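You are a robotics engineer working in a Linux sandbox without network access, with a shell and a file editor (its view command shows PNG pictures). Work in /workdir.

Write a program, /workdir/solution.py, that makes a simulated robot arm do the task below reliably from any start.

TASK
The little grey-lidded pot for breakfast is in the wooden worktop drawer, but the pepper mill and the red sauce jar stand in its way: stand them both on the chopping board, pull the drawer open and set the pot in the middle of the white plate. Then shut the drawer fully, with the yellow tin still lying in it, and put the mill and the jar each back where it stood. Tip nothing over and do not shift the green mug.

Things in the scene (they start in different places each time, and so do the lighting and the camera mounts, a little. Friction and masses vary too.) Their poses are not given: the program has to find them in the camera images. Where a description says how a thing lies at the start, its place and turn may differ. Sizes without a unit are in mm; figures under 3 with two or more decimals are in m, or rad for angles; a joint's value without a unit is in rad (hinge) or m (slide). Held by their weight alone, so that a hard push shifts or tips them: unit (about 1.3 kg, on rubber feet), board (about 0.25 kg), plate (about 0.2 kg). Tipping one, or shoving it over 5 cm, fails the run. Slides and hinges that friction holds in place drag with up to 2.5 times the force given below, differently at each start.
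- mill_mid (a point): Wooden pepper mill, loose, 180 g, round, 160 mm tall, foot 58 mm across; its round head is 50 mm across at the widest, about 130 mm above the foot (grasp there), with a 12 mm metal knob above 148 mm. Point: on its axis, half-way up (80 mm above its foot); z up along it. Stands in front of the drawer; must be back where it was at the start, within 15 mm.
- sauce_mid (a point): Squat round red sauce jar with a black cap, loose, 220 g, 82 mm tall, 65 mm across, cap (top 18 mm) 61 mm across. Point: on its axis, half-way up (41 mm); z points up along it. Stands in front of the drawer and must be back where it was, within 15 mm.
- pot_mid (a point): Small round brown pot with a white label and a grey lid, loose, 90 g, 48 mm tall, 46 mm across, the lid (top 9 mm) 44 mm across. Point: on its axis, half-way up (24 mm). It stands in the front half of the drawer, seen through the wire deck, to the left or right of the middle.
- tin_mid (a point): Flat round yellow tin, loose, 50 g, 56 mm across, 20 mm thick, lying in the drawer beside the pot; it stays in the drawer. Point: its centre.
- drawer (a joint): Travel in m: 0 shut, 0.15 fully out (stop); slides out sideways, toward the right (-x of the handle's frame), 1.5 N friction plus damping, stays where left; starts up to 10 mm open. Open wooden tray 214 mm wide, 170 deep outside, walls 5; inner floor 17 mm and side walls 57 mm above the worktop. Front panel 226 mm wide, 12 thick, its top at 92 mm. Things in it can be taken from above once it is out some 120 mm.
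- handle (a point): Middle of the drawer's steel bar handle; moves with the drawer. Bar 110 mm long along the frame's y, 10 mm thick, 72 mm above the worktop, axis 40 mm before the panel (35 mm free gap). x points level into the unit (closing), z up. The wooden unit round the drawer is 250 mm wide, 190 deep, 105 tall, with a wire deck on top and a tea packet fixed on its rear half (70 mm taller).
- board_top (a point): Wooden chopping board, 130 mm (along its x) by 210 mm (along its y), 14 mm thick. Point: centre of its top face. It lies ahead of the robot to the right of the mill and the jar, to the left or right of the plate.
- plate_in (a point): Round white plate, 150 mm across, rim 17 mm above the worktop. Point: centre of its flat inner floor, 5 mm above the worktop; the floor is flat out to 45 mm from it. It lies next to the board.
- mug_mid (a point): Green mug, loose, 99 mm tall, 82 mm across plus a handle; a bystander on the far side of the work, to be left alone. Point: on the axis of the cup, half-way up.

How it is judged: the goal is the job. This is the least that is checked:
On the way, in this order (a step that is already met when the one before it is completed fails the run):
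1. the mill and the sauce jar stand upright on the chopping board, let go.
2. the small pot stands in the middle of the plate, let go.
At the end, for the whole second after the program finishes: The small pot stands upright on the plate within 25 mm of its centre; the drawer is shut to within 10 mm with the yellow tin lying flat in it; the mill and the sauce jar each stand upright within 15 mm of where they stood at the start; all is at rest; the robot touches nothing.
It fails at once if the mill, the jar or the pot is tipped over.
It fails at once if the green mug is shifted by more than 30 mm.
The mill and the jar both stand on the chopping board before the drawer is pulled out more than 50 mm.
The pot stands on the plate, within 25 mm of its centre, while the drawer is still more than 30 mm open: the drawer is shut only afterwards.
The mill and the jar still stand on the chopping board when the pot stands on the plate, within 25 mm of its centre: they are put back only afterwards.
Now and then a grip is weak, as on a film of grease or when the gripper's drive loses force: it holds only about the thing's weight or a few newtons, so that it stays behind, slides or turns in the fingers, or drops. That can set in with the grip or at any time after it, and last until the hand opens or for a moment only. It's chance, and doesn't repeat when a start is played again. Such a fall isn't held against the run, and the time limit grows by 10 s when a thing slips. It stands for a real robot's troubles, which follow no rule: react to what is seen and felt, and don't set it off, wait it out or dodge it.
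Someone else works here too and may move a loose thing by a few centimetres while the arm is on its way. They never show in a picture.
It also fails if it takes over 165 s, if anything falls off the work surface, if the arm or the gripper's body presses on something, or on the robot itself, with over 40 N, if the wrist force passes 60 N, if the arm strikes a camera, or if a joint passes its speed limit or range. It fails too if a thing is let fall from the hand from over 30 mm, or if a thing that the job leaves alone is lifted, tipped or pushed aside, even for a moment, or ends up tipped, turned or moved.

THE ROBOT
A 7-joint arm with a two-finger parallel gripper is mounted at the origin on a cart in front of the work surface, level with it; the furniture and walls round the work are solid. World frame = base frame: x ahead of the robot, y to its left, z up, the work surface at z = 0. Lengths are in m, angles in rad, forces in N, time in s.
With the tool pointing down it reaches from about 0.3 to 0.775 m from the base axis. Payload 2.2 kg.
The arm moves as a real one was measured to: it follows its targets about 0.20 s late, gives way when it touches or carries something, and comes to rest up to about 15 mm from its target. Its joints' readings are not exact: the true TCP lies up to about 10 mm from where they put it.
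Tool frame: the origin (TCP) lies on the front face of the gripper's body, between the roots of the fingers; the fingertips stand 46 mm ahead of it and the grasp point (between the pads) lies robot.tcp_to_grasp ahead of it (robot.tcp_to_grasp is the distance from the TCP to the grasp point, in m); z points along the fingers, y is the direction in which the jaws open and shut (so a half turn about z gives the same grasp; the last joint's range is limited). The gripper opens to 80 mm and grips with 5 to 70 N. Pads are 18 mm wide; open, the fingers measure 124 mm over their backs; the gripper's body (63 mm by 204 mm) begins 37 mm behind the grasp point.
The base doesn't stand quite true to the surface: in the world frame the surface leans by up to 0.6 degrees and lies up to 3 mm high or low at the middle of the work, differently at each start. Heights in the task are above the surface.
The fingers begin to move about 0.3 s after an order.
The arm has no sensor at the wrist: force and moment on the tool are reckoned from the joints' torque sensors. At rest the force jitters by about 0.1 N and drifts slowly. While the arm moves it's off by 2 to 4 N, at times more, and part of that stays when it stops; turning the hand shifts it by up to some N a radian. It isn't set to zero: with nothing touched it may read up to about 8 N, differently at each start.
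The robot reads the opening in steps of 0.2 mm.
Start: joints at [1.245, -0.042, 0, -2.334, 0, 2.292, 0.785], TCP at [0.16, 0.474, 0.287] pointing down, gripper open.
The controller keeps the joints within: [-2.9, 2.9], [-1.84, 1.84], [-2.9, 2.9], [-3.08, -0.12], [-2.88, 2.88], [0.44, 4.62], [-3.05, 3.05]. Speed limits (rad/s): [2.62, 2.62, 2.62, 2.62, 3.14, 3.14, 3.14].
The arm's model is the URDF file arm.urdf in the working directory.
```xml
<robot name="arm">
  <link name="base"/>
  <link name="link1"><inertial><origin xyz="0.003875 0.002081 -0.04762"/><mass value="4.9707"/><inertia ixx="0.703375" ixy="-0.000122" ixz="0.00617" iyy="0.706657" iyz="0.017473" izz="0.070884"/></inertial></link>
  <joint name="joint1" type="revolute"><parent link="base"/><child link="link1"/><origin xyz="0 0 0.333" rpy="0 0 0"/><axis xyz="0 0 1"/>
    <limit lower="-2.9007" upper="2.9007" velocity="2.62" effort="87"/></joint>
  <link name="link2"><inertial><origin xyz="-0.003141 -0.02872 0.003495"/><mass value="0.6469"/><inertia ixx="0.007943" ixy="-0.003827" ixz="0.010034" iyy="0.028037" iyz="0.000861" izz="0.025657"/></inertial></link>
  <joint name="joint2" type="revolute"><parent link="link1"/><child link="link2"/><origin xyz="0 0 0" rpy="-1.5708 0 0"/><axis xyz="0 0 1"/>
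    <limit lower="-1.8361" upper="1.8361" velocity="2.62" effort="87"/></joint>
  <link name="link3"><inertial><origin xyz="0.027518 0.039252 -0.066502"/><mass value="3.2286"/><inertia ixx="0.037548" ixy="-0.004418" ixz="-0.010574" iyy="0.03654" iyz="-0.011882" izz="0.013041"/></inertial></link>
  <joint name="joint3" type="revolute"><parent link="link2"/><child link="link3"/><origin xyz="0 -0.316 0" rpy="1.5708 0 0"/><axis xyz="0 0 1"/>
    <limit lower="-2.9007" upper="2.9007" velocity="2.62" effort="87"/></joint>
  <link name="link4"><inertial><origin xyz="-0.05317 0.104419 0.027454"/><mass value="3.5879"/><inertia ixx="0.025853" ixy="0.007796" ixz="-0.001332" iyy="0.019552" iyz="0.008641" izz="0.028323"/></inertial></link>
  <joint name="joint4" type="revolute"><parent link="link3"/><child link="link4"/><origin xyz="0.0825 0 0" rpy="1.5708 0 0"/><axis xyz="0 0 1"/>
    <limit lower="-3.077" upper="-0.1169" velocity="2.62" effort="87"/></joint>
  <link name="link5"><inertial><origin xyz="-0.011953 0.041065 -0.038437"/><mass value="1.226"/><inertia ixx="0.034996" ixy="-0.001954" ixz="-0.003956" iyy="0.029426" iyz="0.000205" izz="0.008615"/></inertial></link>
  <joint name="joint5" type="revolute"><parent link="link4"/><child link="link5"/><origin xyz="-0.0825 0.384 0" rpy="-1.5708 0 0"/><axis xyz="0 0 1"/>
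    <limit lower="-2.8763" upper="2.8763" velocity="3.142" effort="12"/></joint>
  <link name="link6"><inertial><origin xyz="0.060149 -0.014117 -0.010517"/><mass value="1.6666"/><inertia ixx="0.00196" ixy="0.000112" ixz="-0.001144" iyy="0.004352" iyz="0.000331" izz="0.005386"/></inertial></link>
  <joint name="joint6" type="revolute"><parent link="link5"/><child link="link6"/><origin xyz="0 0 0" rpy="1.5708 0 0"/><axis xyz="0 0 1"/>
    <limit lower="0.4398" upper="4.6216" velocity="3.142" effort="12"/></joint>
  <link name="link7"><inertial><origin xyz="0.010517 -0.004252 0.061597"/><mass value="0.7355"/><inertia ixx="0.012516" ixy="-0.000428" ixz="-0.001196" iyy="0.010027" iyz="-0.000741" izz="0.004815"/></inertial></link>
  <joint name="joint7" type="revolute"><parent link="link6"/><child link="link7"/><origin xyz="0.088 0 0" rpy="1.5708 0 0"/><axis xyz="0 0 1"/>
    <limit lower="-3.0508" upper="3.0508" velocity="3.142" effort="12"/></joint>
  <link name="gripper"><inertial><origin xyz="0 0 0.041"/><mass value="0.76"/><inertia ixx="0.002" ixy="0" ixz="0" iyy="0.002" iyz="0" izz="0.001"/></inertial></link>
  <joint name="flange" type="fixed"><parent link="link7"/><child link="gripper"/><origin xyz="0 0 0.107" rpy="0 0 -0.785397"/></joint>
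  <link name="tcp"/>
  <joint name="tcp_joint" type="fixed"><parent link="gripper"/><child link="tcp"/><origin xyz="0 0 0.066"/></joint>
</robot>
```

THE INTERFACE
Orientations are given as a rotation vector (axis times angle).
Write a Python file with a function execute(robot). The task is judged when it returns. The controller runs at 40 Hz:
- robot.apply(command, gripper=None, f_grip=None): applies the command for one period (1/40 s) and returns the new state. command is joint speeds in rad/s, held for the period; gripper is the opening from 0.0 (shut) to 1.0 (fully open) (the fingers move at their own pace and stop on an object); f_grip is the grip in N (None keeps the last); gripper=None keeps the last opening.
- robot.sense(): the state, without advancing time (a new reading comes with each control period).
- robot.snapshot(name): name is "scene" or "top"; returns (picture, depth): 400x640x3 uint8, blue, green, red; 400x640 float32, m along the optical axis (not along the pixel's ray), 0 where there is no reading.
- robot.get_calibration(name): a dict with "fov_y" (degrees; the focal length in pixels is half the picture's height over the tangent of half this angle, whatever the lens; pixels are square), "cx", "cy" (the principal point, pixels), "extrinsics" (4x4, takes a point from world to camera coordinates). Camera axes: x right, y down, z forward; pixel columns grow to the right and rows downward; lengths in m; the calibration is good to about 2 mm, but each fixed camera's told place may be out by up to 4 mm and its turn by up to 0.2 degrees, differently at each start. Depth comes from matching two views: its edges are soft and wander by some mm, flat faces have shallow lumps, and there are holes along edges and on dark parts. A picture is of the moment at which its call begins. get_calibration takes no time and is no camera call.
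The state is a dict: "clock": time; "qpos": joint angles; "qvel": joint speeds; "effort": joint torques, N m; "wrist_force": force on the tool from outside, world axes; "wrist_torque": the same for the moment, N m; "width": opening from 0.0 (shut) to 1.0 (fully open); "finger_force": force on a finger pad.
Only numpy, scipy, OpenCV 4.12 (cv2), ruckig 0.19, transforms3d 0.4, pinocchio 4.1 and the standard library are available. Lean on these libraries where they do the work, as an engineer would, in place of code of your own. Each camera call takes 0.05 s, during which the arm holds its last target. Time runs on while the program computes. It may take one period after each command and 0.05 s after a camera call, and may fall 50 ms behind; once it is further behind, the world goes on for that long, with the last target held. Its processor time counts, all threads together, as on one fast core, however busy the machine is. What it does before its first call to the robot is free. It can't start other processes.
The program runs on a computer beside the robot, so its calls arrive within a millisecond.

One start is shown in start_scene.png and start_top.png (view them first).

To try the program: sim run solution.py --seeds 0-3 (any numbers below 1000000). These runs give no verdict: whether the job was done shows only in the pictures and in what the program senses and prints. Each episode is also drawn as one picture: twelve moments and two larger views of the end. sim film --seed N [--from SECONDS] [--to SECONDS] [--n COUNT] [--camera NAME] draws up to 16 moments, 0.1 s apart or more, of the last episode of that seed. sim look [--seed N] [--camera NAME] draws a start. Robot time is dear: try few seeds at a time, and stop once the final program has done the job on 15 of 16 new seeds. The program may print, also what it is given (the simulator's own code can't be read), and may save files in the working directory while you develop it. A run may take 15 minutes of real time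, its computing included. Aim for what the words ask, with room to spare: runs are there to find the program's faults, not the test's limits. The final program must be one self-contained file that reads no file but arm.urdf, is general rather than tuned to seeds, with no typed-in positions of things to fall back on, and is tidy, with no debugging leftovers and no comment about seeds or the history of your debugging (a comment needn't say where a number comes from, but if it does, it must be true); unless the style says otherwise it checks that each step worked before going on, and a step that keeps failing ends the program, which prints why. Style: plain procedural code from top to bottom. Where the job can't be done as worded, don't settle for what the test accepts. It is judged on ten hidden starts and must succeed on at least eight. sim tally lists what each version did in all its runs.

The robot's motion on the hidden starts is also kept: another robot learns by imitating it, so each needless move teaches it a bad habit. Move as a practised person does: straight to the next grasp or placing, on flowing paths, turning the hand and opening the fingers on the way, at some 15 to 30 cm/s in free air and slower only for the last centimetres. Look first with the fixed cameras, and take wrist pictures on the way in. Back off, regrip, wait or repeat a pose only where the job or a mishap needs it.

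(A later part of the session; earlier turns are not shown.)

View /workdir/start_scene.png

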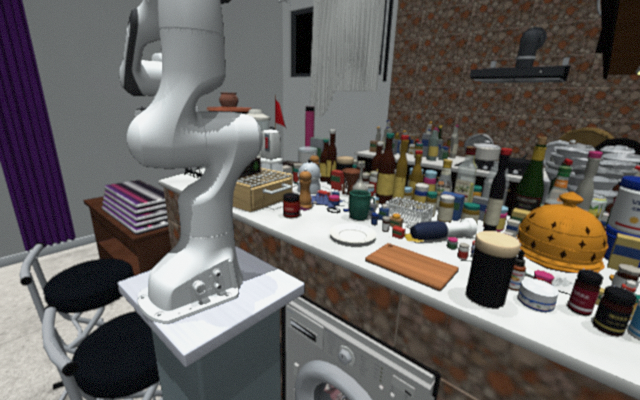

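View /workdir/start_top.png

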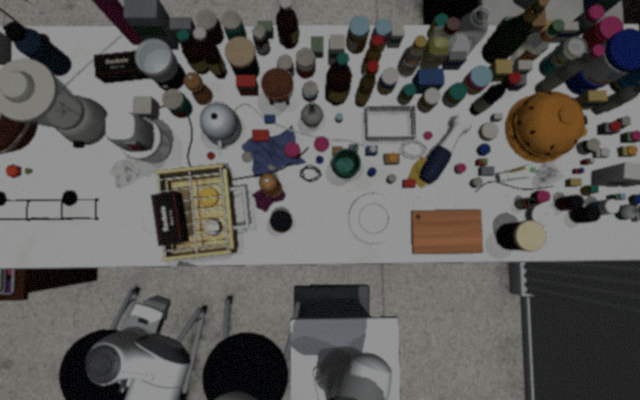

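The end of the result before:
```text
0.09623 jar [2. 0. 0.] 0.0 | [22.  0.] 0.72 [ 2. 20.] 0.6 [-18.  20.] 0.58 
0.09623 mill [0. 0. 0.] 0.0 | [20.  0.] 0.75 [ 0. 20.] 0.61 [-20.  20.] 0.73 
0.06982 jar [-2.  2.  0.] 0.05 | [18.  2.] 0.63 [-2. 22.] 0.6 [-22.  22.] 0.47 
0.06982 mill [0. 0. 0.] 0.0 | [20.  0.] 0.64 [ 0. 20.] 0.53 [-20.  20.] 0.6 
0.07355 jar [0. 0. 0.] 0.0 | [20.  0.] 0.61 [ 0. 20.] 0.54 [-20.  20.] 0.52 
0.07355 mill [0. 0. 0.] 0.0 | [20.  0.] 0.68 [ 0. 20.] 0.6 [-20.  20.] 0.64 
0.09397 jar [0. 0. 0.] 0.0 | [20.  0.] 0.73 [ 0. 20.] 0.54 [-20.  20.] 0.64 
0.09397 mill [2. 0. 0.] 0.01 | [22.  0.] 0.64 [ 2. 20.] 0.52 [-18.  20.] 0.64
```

```bash
cd /workdir && cat > faulttail.py <<'E'

# ---- development only: imitate weak grips and drops to exercise the recovery code
_PLANS={'0.10058':[('mill',0,1.3,'weak'),('pot',0,.2,'weak'),('jar',1,1.5,'weak')],
        '0.08220':[('jar',0,-1,'weak'),('pot',0,0.,'drop'),('mill',1,1.3,'drop')],
        '0.08736':[('jar',0,1.1,'drop'),('pot',0,1.6,'drop')]}
_F=SimpleNamespace(plan=None,on=None,t0=None,name=None,gap=None,leg=0)
_pick=pick
def pick(w,name):
    _F.name=name;_F.leg=int(name!='pot' and not in_tray(w.at['pot']) and w.held is None);_F.t0=None;return _pick(w,name)
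def _mask(st):
    if _F.on=='drop' and st['width']>_F.gap: st=dict(st,width=_F.gap)
    return st
def _apply(s,c,gripper=None,f_grip=None):
    if _F.plan is None: _F.plan=list(_PLANS.get('%.5f'%abs(s.r.get_calibration('top')['extrinsics'][0,3]),[]))
    w=_W[0];t=w.state['clock']
    if w.held and _F.t0 is None: _F.t0=t
    if gripper>0: _F.on=None
    elif _F.on is None:
        for p in _F.plan:
            if p[:2]==(_F.name,_F.leg) and (p[2]<0 or (_F.t0 is not None and t>=_F.t0+p[2])):
                _F.on=p[3];_F.start=t;_F.gap=w.state['width'];_F.plan.remove(p);print('  imitating',p,'at %.2f'%t);break
    if _F.on=='weak': f_grip=5.
    if _F.on=='drop' and t<_F.start+.2: gripper=1.
    return _mask(s.r.apply(c,gripper=gripper,f_grip=f_grip))
_R.apply=_apply
_R.sense=lambda s:_mask(s.r.sense())
E
cat solution.py devtail.py faulttail.py > fault.py && rm -f data/shots_0.09161* data/shots_0.10440* && sim run fault.py --seeds 9-11; python3 rep.py 0.10058 0.08220 0.08736
```

```text
seed 9: ran (49.43 s, 0.47 s of it while the program computed)
  peaks (forces smoothed over 0.04 s; joint_speed as a share of its limit): {'wrist_N': 6.21, 'joint_speed': 0.26}; upsets: ['board was moved 22 mm at 6.1 s']
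  printed:
    key 0.10058
      imitating ('mill', 0, 1.3, 'weak') at 5.15
    the grip on the mill is failing
      imitating ('pot', 0, 0.2, 'weak') at 20.68
    the grip on the pot is failing
    the pot has slipped out of the hand
      imitating ('jar', 1, 1.5, 'weak') at 35.40
    the grip on the jar is failing
    Done: drawer 1 mm out; pot 2 mm from its spot, jar 1 mm from its spot, mill 4 mm from its spot
seed 10: ran (43.1 s, 0.38 s of it while the program computed)
  peaks (forces smoothed over 0.04 s; joint_speed as a share of its limit): {'wrist_N': 9.22, 'joint_speed': 0.26}
  printed:
    key 0.08220
      imitating ('jar', 0, -1, 'weak') at 7.71
    no firm grip on the jar
      imitating ('pot', 0, 0.0, 'drop') at 17.23
    the grip on the pot is failing
    the pot has slipped out of the hand
      imitating ('mill', 1, 1.3, 'drop') at 38.58
    the grip on the mill is failing
    Done: drawer 0 mm out; pot 4 mm from its spot, jar 1 mm from its spot, mill 4 mm from its spot
seed 11: ran (20.83 s, 0.43 s of it while the program computed)
  peaks (forces smoothed over 0.04 s; joint_speed as a share of its limit): {'wrist_N': 5.94, 'joint_speed': 0.32}
  printed:
    key 0.08736
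      imitating ('jar', 0, 1.1, 'drop') at 9.21
      imitating ('pot', 0, 1.6, 'drop') at 16.61
    the grip on the pot is failing
    the pot has slipped out of the hand
    Stopped: the pot is not to be seen standing upright
seed 9 drawn, picture: /workdir/pics/film_27_9.png
seed 10 drawn, picture: /workdir/pics/film_27_10.png
seed 11 drawn, picture: /workdir/pics/film_27_11.png
3 run
== 0.10058 errors [ -0.4   5.4   1.3  -1.   11.4 -12.1   5.8   3.8   1.   -2.4   0.2  -1.2  -0.3] first tick 0.5
  0.47-3.85 pick ['mill'] True [542.2 147.5 130.3] 47.3
  3.85-5.17 travel [] False [510.1 -55.2 269.4] 47.7
  3.85-7.17 set_down ['mill', 'board'] None [ 468.3 -342.5  144. ] 51.1
  7.17-11.00 pick ['jar'] True [423.3 154.4  71.2] 60.2
  11.00-14.12 set_down ['jar', 'board'] None [ 438.5 -256.8   83.9] 62.3
  17.10-18.50 pull_drawer [] None [484.7 126.   71.1] 24.0
  18.50-20.48 pick ['pot'] True [425.6 223.7  54.2] 45.2
  20.48-20.70 travel [] False [425.7 223.8  54.5] 45.6
  20.70-21.02 travel [] False [427.5 224.4  85.2] 35.3
  20.48-21.02 set_down ['pot', 'plate'] None [427.5 224.4  85.2] 35.3
  21.02-22.32 stand_aside [] None [427. 373. 225.] 80.0
  22.40-24.20 pick ['pot'] True [425.2 225.6  53.4] 45.2
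  24.20-26.98 set_down ['pot', 'plate'] None [507.6  20.4  37.5] 47.3
  28.60-30.18 push_drawer [] None [469.7 267.5  72.5] 24.0
  30.18-33.90 pick ['jar'] True [ 436.2 -258.2   84.5] 60.2
  33.90-35.42 travel [] False [430.5 -41.4 208.3] 60.7
  33.90-36.98 set_down ['jar', 'home'] None [425.2 124.3  71.8] 62.5
  36.98-37.55 pick ['jar'] True [425.  124.3  71.7] 60.2
  37.55-39.27 set_down ['jar', 'home'] None [424.4 152.9  71.8] 62.5
  39.27-42.95 pick ['mill'] True [ 466.8 -344.2  145.1] 47.3
  42.95-46.35 set_down ['mill', 'home'] None [541.1 149.3 132.1] 49.3
  46.35-47.95 stand_aside [] None [540.8 299.7 207.3] 80.0
  grip mill first contact offset 3.6
  grip jar first contact offset 2.1
  grip pot first contact offset 0.7
  grip pot first contact offset 0.5
  grip jar first contact offset 0.8
  grip jar first contact offset 0.0
  grip mill first contact offset 0.1
  glances [('2.6', array([ 0., -2.]), '0.00'), ('9.6', array([0., 0.]), '0.00'), ('32.7', array([0., 0.]), '0.00'), ('41.5', array([0., 0.]), '0.00')]
  look 1.93 +0.075 cpu 0.133 out 7.5  1 
  look 8.97 +0.075 cpu 0.206 out 8.0  7 {'mill': array([ -73.8, -489.7,   14. ]), 'board': array([-18., -22.,   0.])}
  look 9.38 +0.075 cpu 0.247 out 7.5  8 {'board': array([-2., 12.,  0.])}
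  look 15.85 +0.075 cpu 0.172 out 7.5  13 {'jar': array([  12.4, -409.2,   14. ])}
  look 18.38 +0.075 cpu 0.195 out 125.2  16 {'pot': array([  10.3, -116.8,    0. ])}
  look 27.85 +0.075 cpu 0.214 out 125.5  23 {'pot': array([  81.5, -205.7,  -12. ])}
  look 40.95 +0.075 cpu 0.272 out 0.5  29 {'jar': array([-13.8, 410.3, -14. ])}
  look 47.05 +0.075 cpu 0.237 out 1.0  35 {'mill': array([ 73.9, 491.1, -14. ])}
== 0.08220 errors [ -0.4   3.7   1.   -2.3  11.5 -11.3   3.9  -0.1  -0.1   0.5   1.2  -0.   -0.1] first tick 0.4333
  0.41-3.41 pick ['mill'] True [410.4 151.  130.1] 47.4
  3.41-5.71 set_down ['mill', 'board'] None [454.8 -83.6 144.1] 49.4
  5.71-9.21 pick ['jar'] False [515.5 170.4  69.7] 73.4
  9.21-9.78 pick ['jar'] True [515.7 169.8  69.7] 60.2
  9.78-11.83 set_down ['jar', 'board'] None [454.2  11.3  84.3] 62.3
  13.78-15.21 pull_drawer [] None [465.3 136.6  71.2] 24.0
  15.21-17.23 pick ['pot'] True [508.1 227.3  54.1] 45.2
  17.23-17.56 travel [] False [508.4 228.   57.9] 45.2
  17.56-18.06 travel [] False [509.1 229.4 133. ] 36.9
  17.23-18.06 set_down ['pot', 'plate'] None [509.1 229.4 133. ] 36.9
  18.06-19.66 stand_aside [] None [507.4 379.3 218.5] 80.0
  19.73-21.56 pick ['pot'] True [506.5 229.2  53.2] 45.2
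  21.56-25.61 set_down ['pot', 'plate'] None [ 419.1 -262.4   41.2] 47.3
  28.18-29.78 push_drawer [] None [466.2 280.2  72. ] 24.0
  29.78-32.46 pick ['jar'] True [452.5  12.6  84.7] 60.2
  32.46-34.56 set_down ['jar', 'home'] None [515.2 170.4  70.9] 62.5
  34.56-37.28 pick ['mill'] True [453.8 -83.2 145.2] 47.4
  37.28-38.91 travel [] False [409.2 152.8 138.3] 47.3
  37.28-40.08 set_down ['mill', 'home'] None [410.3 153.3 137.9] 49.3
  40.08-41.66 stand_aside [] None [409.9 303.3 206.7] 80.0
  grip mill first contact offset 2.4
  grip jar first contact offset 0.0
  grip pot first contact offset 0.1
  grip pot first contact offset 2.4
  grip jar first contact offset 2.1
  grip mill first contact offset 0.1
  glances [('2.2', array([0., 0.]), '0.00'), ('7.2', array([2., 2.]), '0.04'), ('24.2', array([2., 0.]), '0.02'), ('31.3', array([-2.,  0.]), '0.01'), ('35.8', array([ 0., -2.]), '0.00')]
  look 1.48 +0.075 cpu 0.243 out 4.5  1 
  look 6.53 +0.075 cpu 0.204 out 4.5  6 {'mill': array([  45.4, -235.6,   14. ])}
  look 12.53 +0.075 cpu 0.213 out 5.0  11 {'jar': array([ -62.4, -158.3,   14. ])}
  look 15.08 +0.075 cpu 0.208 out 125.5  14 {'pot': array([  -0.5, -118. ,    0. ])}
  look 26.98 +0.075 cpu 0.211 out 125.0  22 {'pot': array([ -88.6, -489.1,  -12. ])}
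  look 35.26 +0.075 cpu 0.231 out 0.0  30 {'jar': array([ 60.9, 157. , -14. ])}
  look 40.78 +0.075 cpu 0.235 out -0.5  35 {'mill': array([-43.2, 234.2, -14. ])}
== 0.08736 errors [ -0.3   1.    3.9  -6.3  12.9 -12.4   3.6  -3.4  -1.    1.5  -0.5   0.6  -0.3] first tick 0.4583
  0.43-3.46 pick ['mill'] True [402.1 135.1 129.6] 47.1
  3.46-5.76 set_down ['mill', 'board'] None [441.  -88.1 143.1] 49.0
  5.76-8.11 pick ['jar'] True [503.3 129.   69.8] 60.2
  8.11-9.71 set_down ['jar', 'board'] None [440.7   8.6  86.1] 75.9
  11.58-13.03 pull_drawer [] None [448.6 105.6  71.2] 24.0
  13.03-15.01 pick ['pot'] True [402.2 192.9  54.2] 45.0
  15.01-16.93 travel [] False [401.4 -72.1 248.3] 45.0
  16.93-17.43 travel [] False [ 402.2 -198.2  181.9] 36.9
  15.01-17.43 set_down ['pot', 'plate'] None [ 402.2 -198.2  181.9] 36.9
  17.43-19.41 stand_aside [] None [401.7  14.9 221.7] 80.0
  grip mill first contact offset 2.6
  grip jar first contact offset 0.8
  grip pot first contact offset 0.0
  glances [('2.2', array([ 0., -2.]), '0.00'), ('7.1', array([0., 0.]), '0.00')]
  look 1.53 +0.075 cpu 0.425 out 1.0  1 
  look 6.81 +0.075 cpu 0.210 out 1.0  5 {'mill': array([  40.3, -225.1,   14. ])}
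  look 10.68 +0.075 cpu 0.202 out 1.5  8 {'jar': array([ -66.9, -119.3,   14. ])}
  look 12.91 +0.075 cpu 0.227 out 125.6  10 {'pot': array([  -3.3, -124. ,    0. ])}
  look 17.13 +0.075 cpu 0.202 out 126.5  13 {'mill': array([39. ,  4.5,  0. ])}
  look 18.56 +0.075 cpu 0.235 out 126.5 {'mill', 'pot'} 14 {'pot': array([  -0.9, -328.7,   -3. ])}
  look 18.88 +0.075 cpu 0.189 out 126.5 {'mill', 'pot'} 15 
  look 19.41 +0.075 cpu 0.241 out 126.5 {'mill', 'pot'} 16
```

View /workdir/pics/film_27_11.png

```bash
cd /workdir && sim film --seed 11 --from 16.4 --to 18.4 --n 12 --camera scene; python3 - <<'E'
import pickle,numpy as np
np.set_printoptions(suppress=True,precision=1,linewidth=200)
L=pickle.load(open('data/run_0.10058.pkl','rb'))
for a,b in((20.4,21.1),(5.1,5.6),(35.3,35.9)):
  for x in L['ticks']:
    s=x[0]
    if a<s['clock']<b: print('%.2f %.1f %.2f'%(s['clock'],s['width']*80,s['finger_force']),x[2]*1e3,s['wrist_force'])
  print()
E
```

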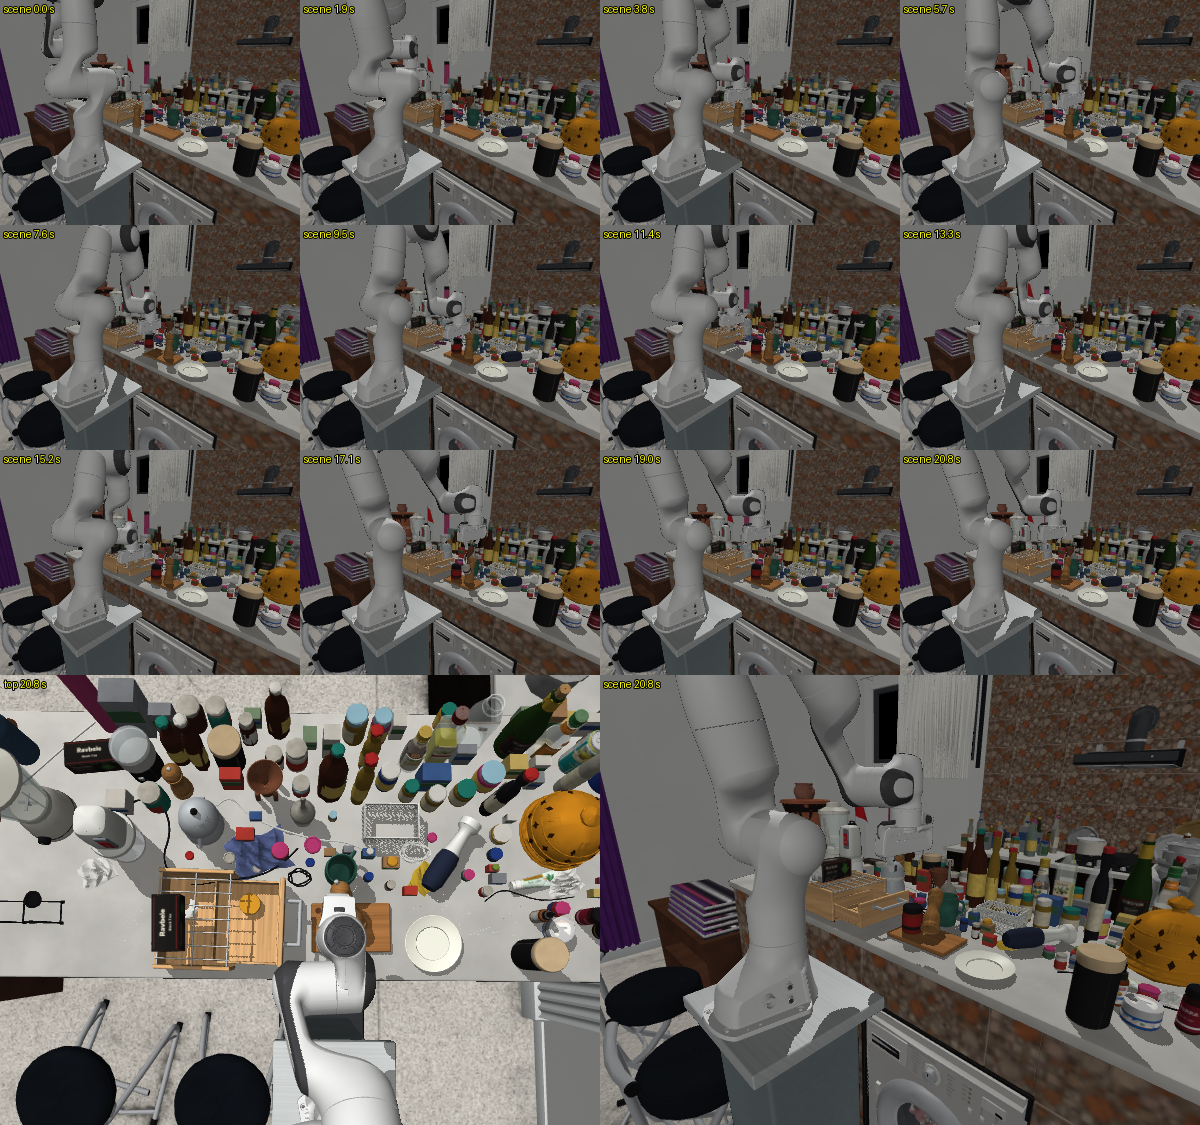

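```text
picture: /workdir/pics/part_2_11.png
20.43 49.0 0.00 [425.6 223.7  54.2] [-1.   1.  -0.9]
20.45 46.5 0.20 [425.6 223.7  54.2] [-1.   1.  -0.9]
20.48 45.2 30.02 [425.6 223.7  54.2] [-1.8  0.4 -0.6]
20.50 45.2 30.00 [425.6 223.7  54.2] [-1.5  0.7 -0.9]
20.52 45.2 30.00 [425.6 223.7  54.2] [-1.4  0.7 -0.9]
20.55 45.2 30.00 [425.6 223.7  54.2] [-1.5  0.6 -0.8]
20.57 45.2 30.00 [425.6 223.7  54.2] [-1.5  0.6 -0.9]
20.60 45.2 30.00 [425.6 223.7  54.2] [-1.4  0.7 -0.9]
20.62 45.2 30.00 [425.6 223.7  54.2] [-1.3  0.7 -0.9]
20.65 45.2 29.99 [425.6 223.8  54.2] [-1.3  0.7 -2.2]
20.68 45.2 30.00 [425.6 223.8  54.3] [-1.4  0.7 -2.5]
20.70 45.6 5.00 [425.7 223.8  54.5] [-1.2  0.7 -2.6]
20.73 45.6 5.00 [425.8 223.8  54.9] [-1.3  0.7 -3.2]
20.75 45.6 5.00 [425.9 223.9  55.6] [-1.3  0.3 -3.4]
20.77 45.6 5.00 [426.  223.9  56.5] [-1.2  0.2 -3.9]
20.80 45.6 5.00 [426.1 223.9  57.9] [-1.3  0.4 -4.1]
20.82 45.6 5.00 [426.3 224.   59.6] [-1.4  0.1 -3.8]
20.85 45.6 5.00 [426.4 224.   61.8] [-1.   0.4 -3.7]
20.88 45.6 5.00 [426.6 224.   64.3] [-1.   0.1 -3.2]
20.90 45.6 5.00 [426.8 224.1  67.2] [-0.7 -0.1 -3.4]
20.93 45.5 5.00 [426.9 224.1  70.3] [-0.8  0.  -3. ]
20.95 45.5 4.99 [427.1 224.2  73.8] [-0.9 -0.4 -2.8]
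20.98 43.8 0.00 [427.3 224.3  77.5] [-0.6 -0.6 -2.4]
21.00 40.3 0.00 [427.4 224.3  81.3] [-0.7 -0.3 -2.9]
21.02 35.3 0.00 [427.5 224.4  85.2] [-0.4  0.1 -2.2]
21.05 30.4 0.00 [427.6 224.5  89.2] [-0.8 -0.1 -2.1]
21.07 25.4 0.00 [427.7 224.6  93.2] [-0.8  0.4 -2.4]

5.12 47.0 30.00 [511.3 -42.8 268.7] [-0.8  1.3 -2.7]
5.15 47.0 30.00 [510.7 -49.  269.1] [-1.6  1.  -2.6]
5.17 47.7 4.96 [510.1 -55.2 269.4] [-1.2  1.6 -2.5]
5.20 47.9 5.00 [509.4 -61.4 269.4] [-1.7  1.6 -2. ]
5.22 47.9 5.00 [508.6 -67.6 269.4] [-0.3  1.7 -2.6]
5.25 47.9 5.00 [507.7 -73.8 269.3] [-0.7  1.6 -2.9]
5.28 47.9 5.00 [506.8 -80.  269.3] [-1.7  0.8 -2. ]
5.30 47.9 5.00 [505.8 -86.2 269.3] [-0.8  0.8 -2.9]
5.33 47.9 5.00 [504.8 -92.4 269.2] [-0.6  0.5 -2.7]
5.35 47.9 5.00 [503.8 -98.5 269.2] [-0.8  1.1 -3.1]
5.38 47.9 5.00 [ 502.8 -104.7  269.2] [-0.4  0.8 -3.1]
5.40 47.9 5.00 [ 501.9 -110.9  269.1] [ 0.4  0.9 -3.4]
5.47 47.9 5.00 [ 499.5 -129.5  269.1] [-0.6  0.5 -3.3]
5.50 47.9 5.00 [ 498.7 -135.7  269.1] [-1.5 -0.2 -3. ]
5.53 47.9 5.00 [ 498.  -141.7  269. ] [-1.4 -1.2 -2.9]
5.55 47.9 5.00 [ 497.2 -147.4  268.8] [-0.6  0.1 -2.3]
5.58 47.9 5.00 [ 496.5 -153.   268.5] [-0.8  1.8 -1.8]

35.35 60.2 30.00 [430.8 -59.3 209.3] [-2.3 -1.2 -3. ]
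35.38 60.2 30.00 [430.7 -53.1 209.1] [-1.2  0.2 -3. ]
35.40 60.2 30.00 [430.6 -47.1 208.7] [-1.8  1.1 -3. ]
35.42 60.7 5.00 [430.5 -41.4 208.3] [-1.6 -0.5 -2.6]
35.45 60.7 5.00 [430.4 -35.9 207.6] [-1.3 -0.9 -2.6]
35.48 60.7 5.00 [430.4 -30.2 206.5] [-1.9 -0.8 -1.9]
35.50 60.7 5.00 [430.3 -24.4 205.2] [-1.6 -1.2 -1.8]
35.52 60.7 5.00 [430.3 -18.4 203.4] [-0.9 -1.4 -1.8]
35.55 60.7 5.00 [430.2 -12.1 201.2] [-1.1 -1.3 -2. ]
35.58 60.7 5.00 [430.1  -5.7 198.5] [-0.9 -1.3 -2.1]
35.60 60.7 5.00 [430.    0.8 195.4] [-1.2 -0.3 -1.4]
35.62 60.7 5.00 [429.9   7.5 191.9] [-1.  -1.1 -1.6]
35.65 60.7 5.00 [429.7  14.2 188.2] [-0.9 -0.4 -2. ]
35.67 60.7 5.00 [429.6  21.  184.1] [-0.1 -0.3 -2.1]
35.70 60.7 5.00 [429.4  27.7 179.9] [-1.1  0.5 -2.4]
35.73 60.7 5.00 [429.2  34.5 175.5] [-0.9  0.3 -2.7]
35.75 60.7 5.00 [429.   41.2 171. ] [-1.5 -0.5 -2.9]
35.77 60.7 5.00 [428.8  47.8 166.4] [-0.8  0.  -1.8]
35.80 60.7 5.00 [428.5  54.3 161.8] [-0.9 -0.2 -1.9]
35.83 60.7 5.00 [428.2  60.8 157.1] [-1.6 -0.  -2.1]
35.85 60.7 5.00 [427.8  67.  152.5] [-1.8  0.1 -3.2]
35.88 60.7 5.00 [427.5  73.1 147.9] [-2.4  0.2 -3.1]
```

View /workdir/pics/part_2_11.png

```bash
cd /workdir && sim tally | tail -4; sim film --seed 9 --from 20.3 --to 21.4 --n 12 --camera scene; python3 - <<'E'
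import pickle,numpy as np
np.set_printoptions(suppress=True,precision=1,linewidth=250)
for k in '0.10058 0.08220 0.08736 0.09623 0.06982 0.07355 0.09397 0.10440'.split():
  L=pickle.load(open('data/run_%s.pkl'%k,'rb'));T=L['ticks']
  for i in range(1,len(T)):
    if len(T[i])>5 and T[i][5]=='pot' and T[i-1][5]!='pot':
      print(k,np.array([x[0]['wrist_force'][2]-T[i][0]['wrist_force'][2] for x in T[i:i+30]]))
      if k=='0.10440': print(np.array([x[0]['finger_force'] for x in T[i:i+30]]),np.array([x[0]['width']*80 for x in T[i:i+30]]))
E
```

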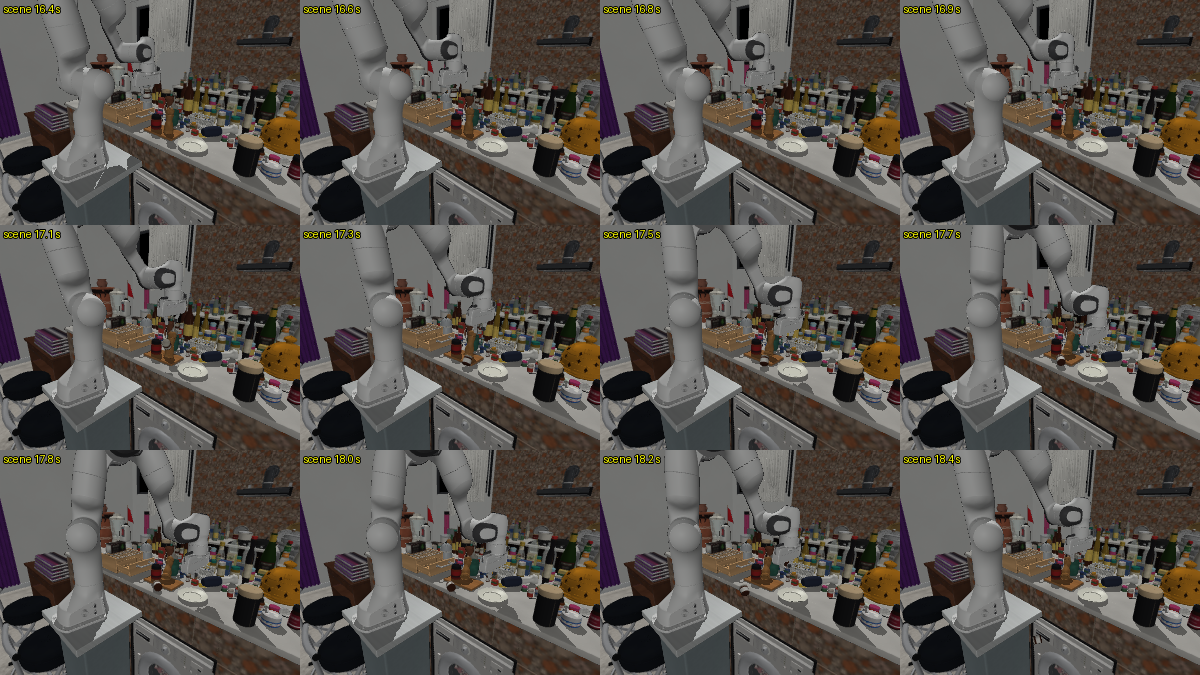

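```text
version 6, dev.py: 4 runs, on seeds 1-4; peak wrist force 8 N, highest fall 0 mm, largest shift of a thing to be left alone 6 mm
version 7, dev.py: 4 runs, on seeds 5-8; peak wrist force 7 N, highest fall 0 mm, largest shift of a thing to be left alone 6 mm
version 8, fault.py: 3 runs, on seeds 9-11; peak wrist force 9 N, highest fall 862 mm, largest shift of a thing to be left alone 204 mm
The program as it stands hasn't run.
picture: /workdir/pics/part_3_9.png
0.10058 [ 0.   0.   0.1  0.   0.  -0.  -1.3 -1.6 -1.7 -2.3 -2.5 -3.  -3.2 -2.9 -2.8 -2.3 -2.5 -2.1 -1.9 -1.5 -2.  -1.3 -1.2 -1.5 -1.6 -2.1 -2.1 -2.5 -2.6 -2.4]
0.10058 [ 0.   0.1  0.3  0.2  0.2 -0.4 -1.4 -1.7 -1.9 -2.3 -2.7 -3.2 -3.5 -3.7 -4.  -3.9 -3.9 -2.4 -2.  -2.  -2.  -2.1 -1.7 -1.7 -2.6 -2.5 -2.6 -2.6 -2.9 -2.4]
0.08220 [ 0.  -0.2 -0.3 -0.2 -0.3 -0.5 -1.8 -2.3 -2.8 -3.1 -3.8 -3.8 -4.2 -4.3 -4.5 -4.7 -3.9 -3.9 -4.1 -4.  -4.6 -4.5 -4.4 -3.9 -4.4 -3.9 -3.7 -3.3 -2.6 -2.8]
0.08220 [ 0.  -0.1 -0.1  0.  -0.  -0.6 -1.4 -1.6 -2.  -2.5 -3.  -3.4 -3.5 -3.9 -3.9 -3.7 -3.9 -4.1 -3.7 -3.  -2.8 -2.2 -2.8 -2.7 -3.1 -3.1 -2.8 -3.  -2.9 -2.6]
0.08736 [ 0.  -0.   0.   0.  -0.  -0.  -1.  -1.3 -1.4 -1.8 -2.1 -2.5 -3.2 -3.2 -3.6 -3.5 -3.9 -3.8 -4.  -3.9 -3.7 -4.3 -4.  -3.4 -3.7 -3.5 -3.9 -3.  -3.  -3.2]
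0.09623 [ 0.  -0.1 -0.1 -0.1 -0.1 -0.3 -1.4 -1.7 -2.  -2.3 -2.6 -2.9 -2.9 -3.5 -3.7 -4.2 -3.9 -3.4 -3.3 -3.1 -2.9 -2.2 -1.9 -2.7 -3.  -2.2 -2.2 -2.6 -2.5 -3. ]
0.06982 [ 0.  -0.1 -0.1 -0.  -0.  -0.3 -1.3 -1.6 -2.2 -2.6 -3.1 -3.2 -3.4 -3.8 -3.8 -3.8 -3.7 -3.2 -3.1 -2.6 -2.6 -2.7 -2.4 -2.1 -2.4 -3.  -3.  -2.5 -1.5 -1.6]
0.07355 [ 0.   0.  -0.  -0.   0.   0.  -0.9 -1.3 -1.6 -1.8 -2.3 -3.  -3.  -2.9 -3.2 -2.8 -2.4 -2.4 -1.8 -2.  -2.  -1.9 -1.9 -1.8 -2.5 -2.7 -2.9 -2.7 -2.2 -1.5]
0.09397 [ 0.  -0.1 -0.1 -0.1 -0.1 -0.1 -1.  -1.5 -1.5 -1.8 -2.3 -2.6 -2.9 -2.8 -3.4 -3.2 -3.2 -3.  -3.  -3.  -3.5 -3.1 -2.9 -3.2 -2.9 -2.8 -2.6 -3.1 -2.8 -2.7]
0.10440 [ 0.  -0.1  0.1  0.1  0.  -0.2 -0.2 -1.2 -1.5 -1.7 -2.1 -2.5 -3.  -3.2 -3.1 -3.1 -3.4 -2.9 -2.1 -1.8 -1.7 -1.7 -1.  -0.5 -0.3 -0.6 -1.1 -0.9 -1.3 -1.6]
[30.  30.  30.  30.  30.  30.  22.5  9.4  5.3  4.3  4.   3.9  3.9  3.9  3.9  3.8  3.8  3.9  0.2  0.   0.   0.   0.   0.   0.   0.   0.   0.   0.   0. ] [45.  45.  45.  45.  45.  45.  45.2 45.5 45.5 45.5 45.5 45.5 45.5 45.5 45.3 45.  43.2 43.  41.2 36.2 31.3 26.3 21.3 16.4 11.4  6.8  4.1  2.4  1.4  0.8]
0.10440 [ 0.  -0.2 -0.3  0.  -0.2 -0.1 -0.6 -1.3 -1.4 -1.6 -2.  -2.6 -2.7 -3.  -3.2 -2.8 -2.2 -2.4 -2.1 -2.4 -1.5 -1.7 -1.6 -1.8 -0.9 -1.  -0.8 -0.8 -0.6 -1.2]
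[30. 30. 30. 30. 30. 30. 30. 30. 30. 30. 30. 30. 30. 30. 30. 30. 30. 30. 30. 30. 30. 30. 30. 30. 30. 30. 30. 30. 30. 30.] [45. 45. 45. 45. 45. 45. 45. 45. 45. 45. 45. 45. 45. 45. 45. 45. 45. 45. 45. 45. 45. 45. 45. 45. 45. 45. 45. 45. 45. 45.]
```

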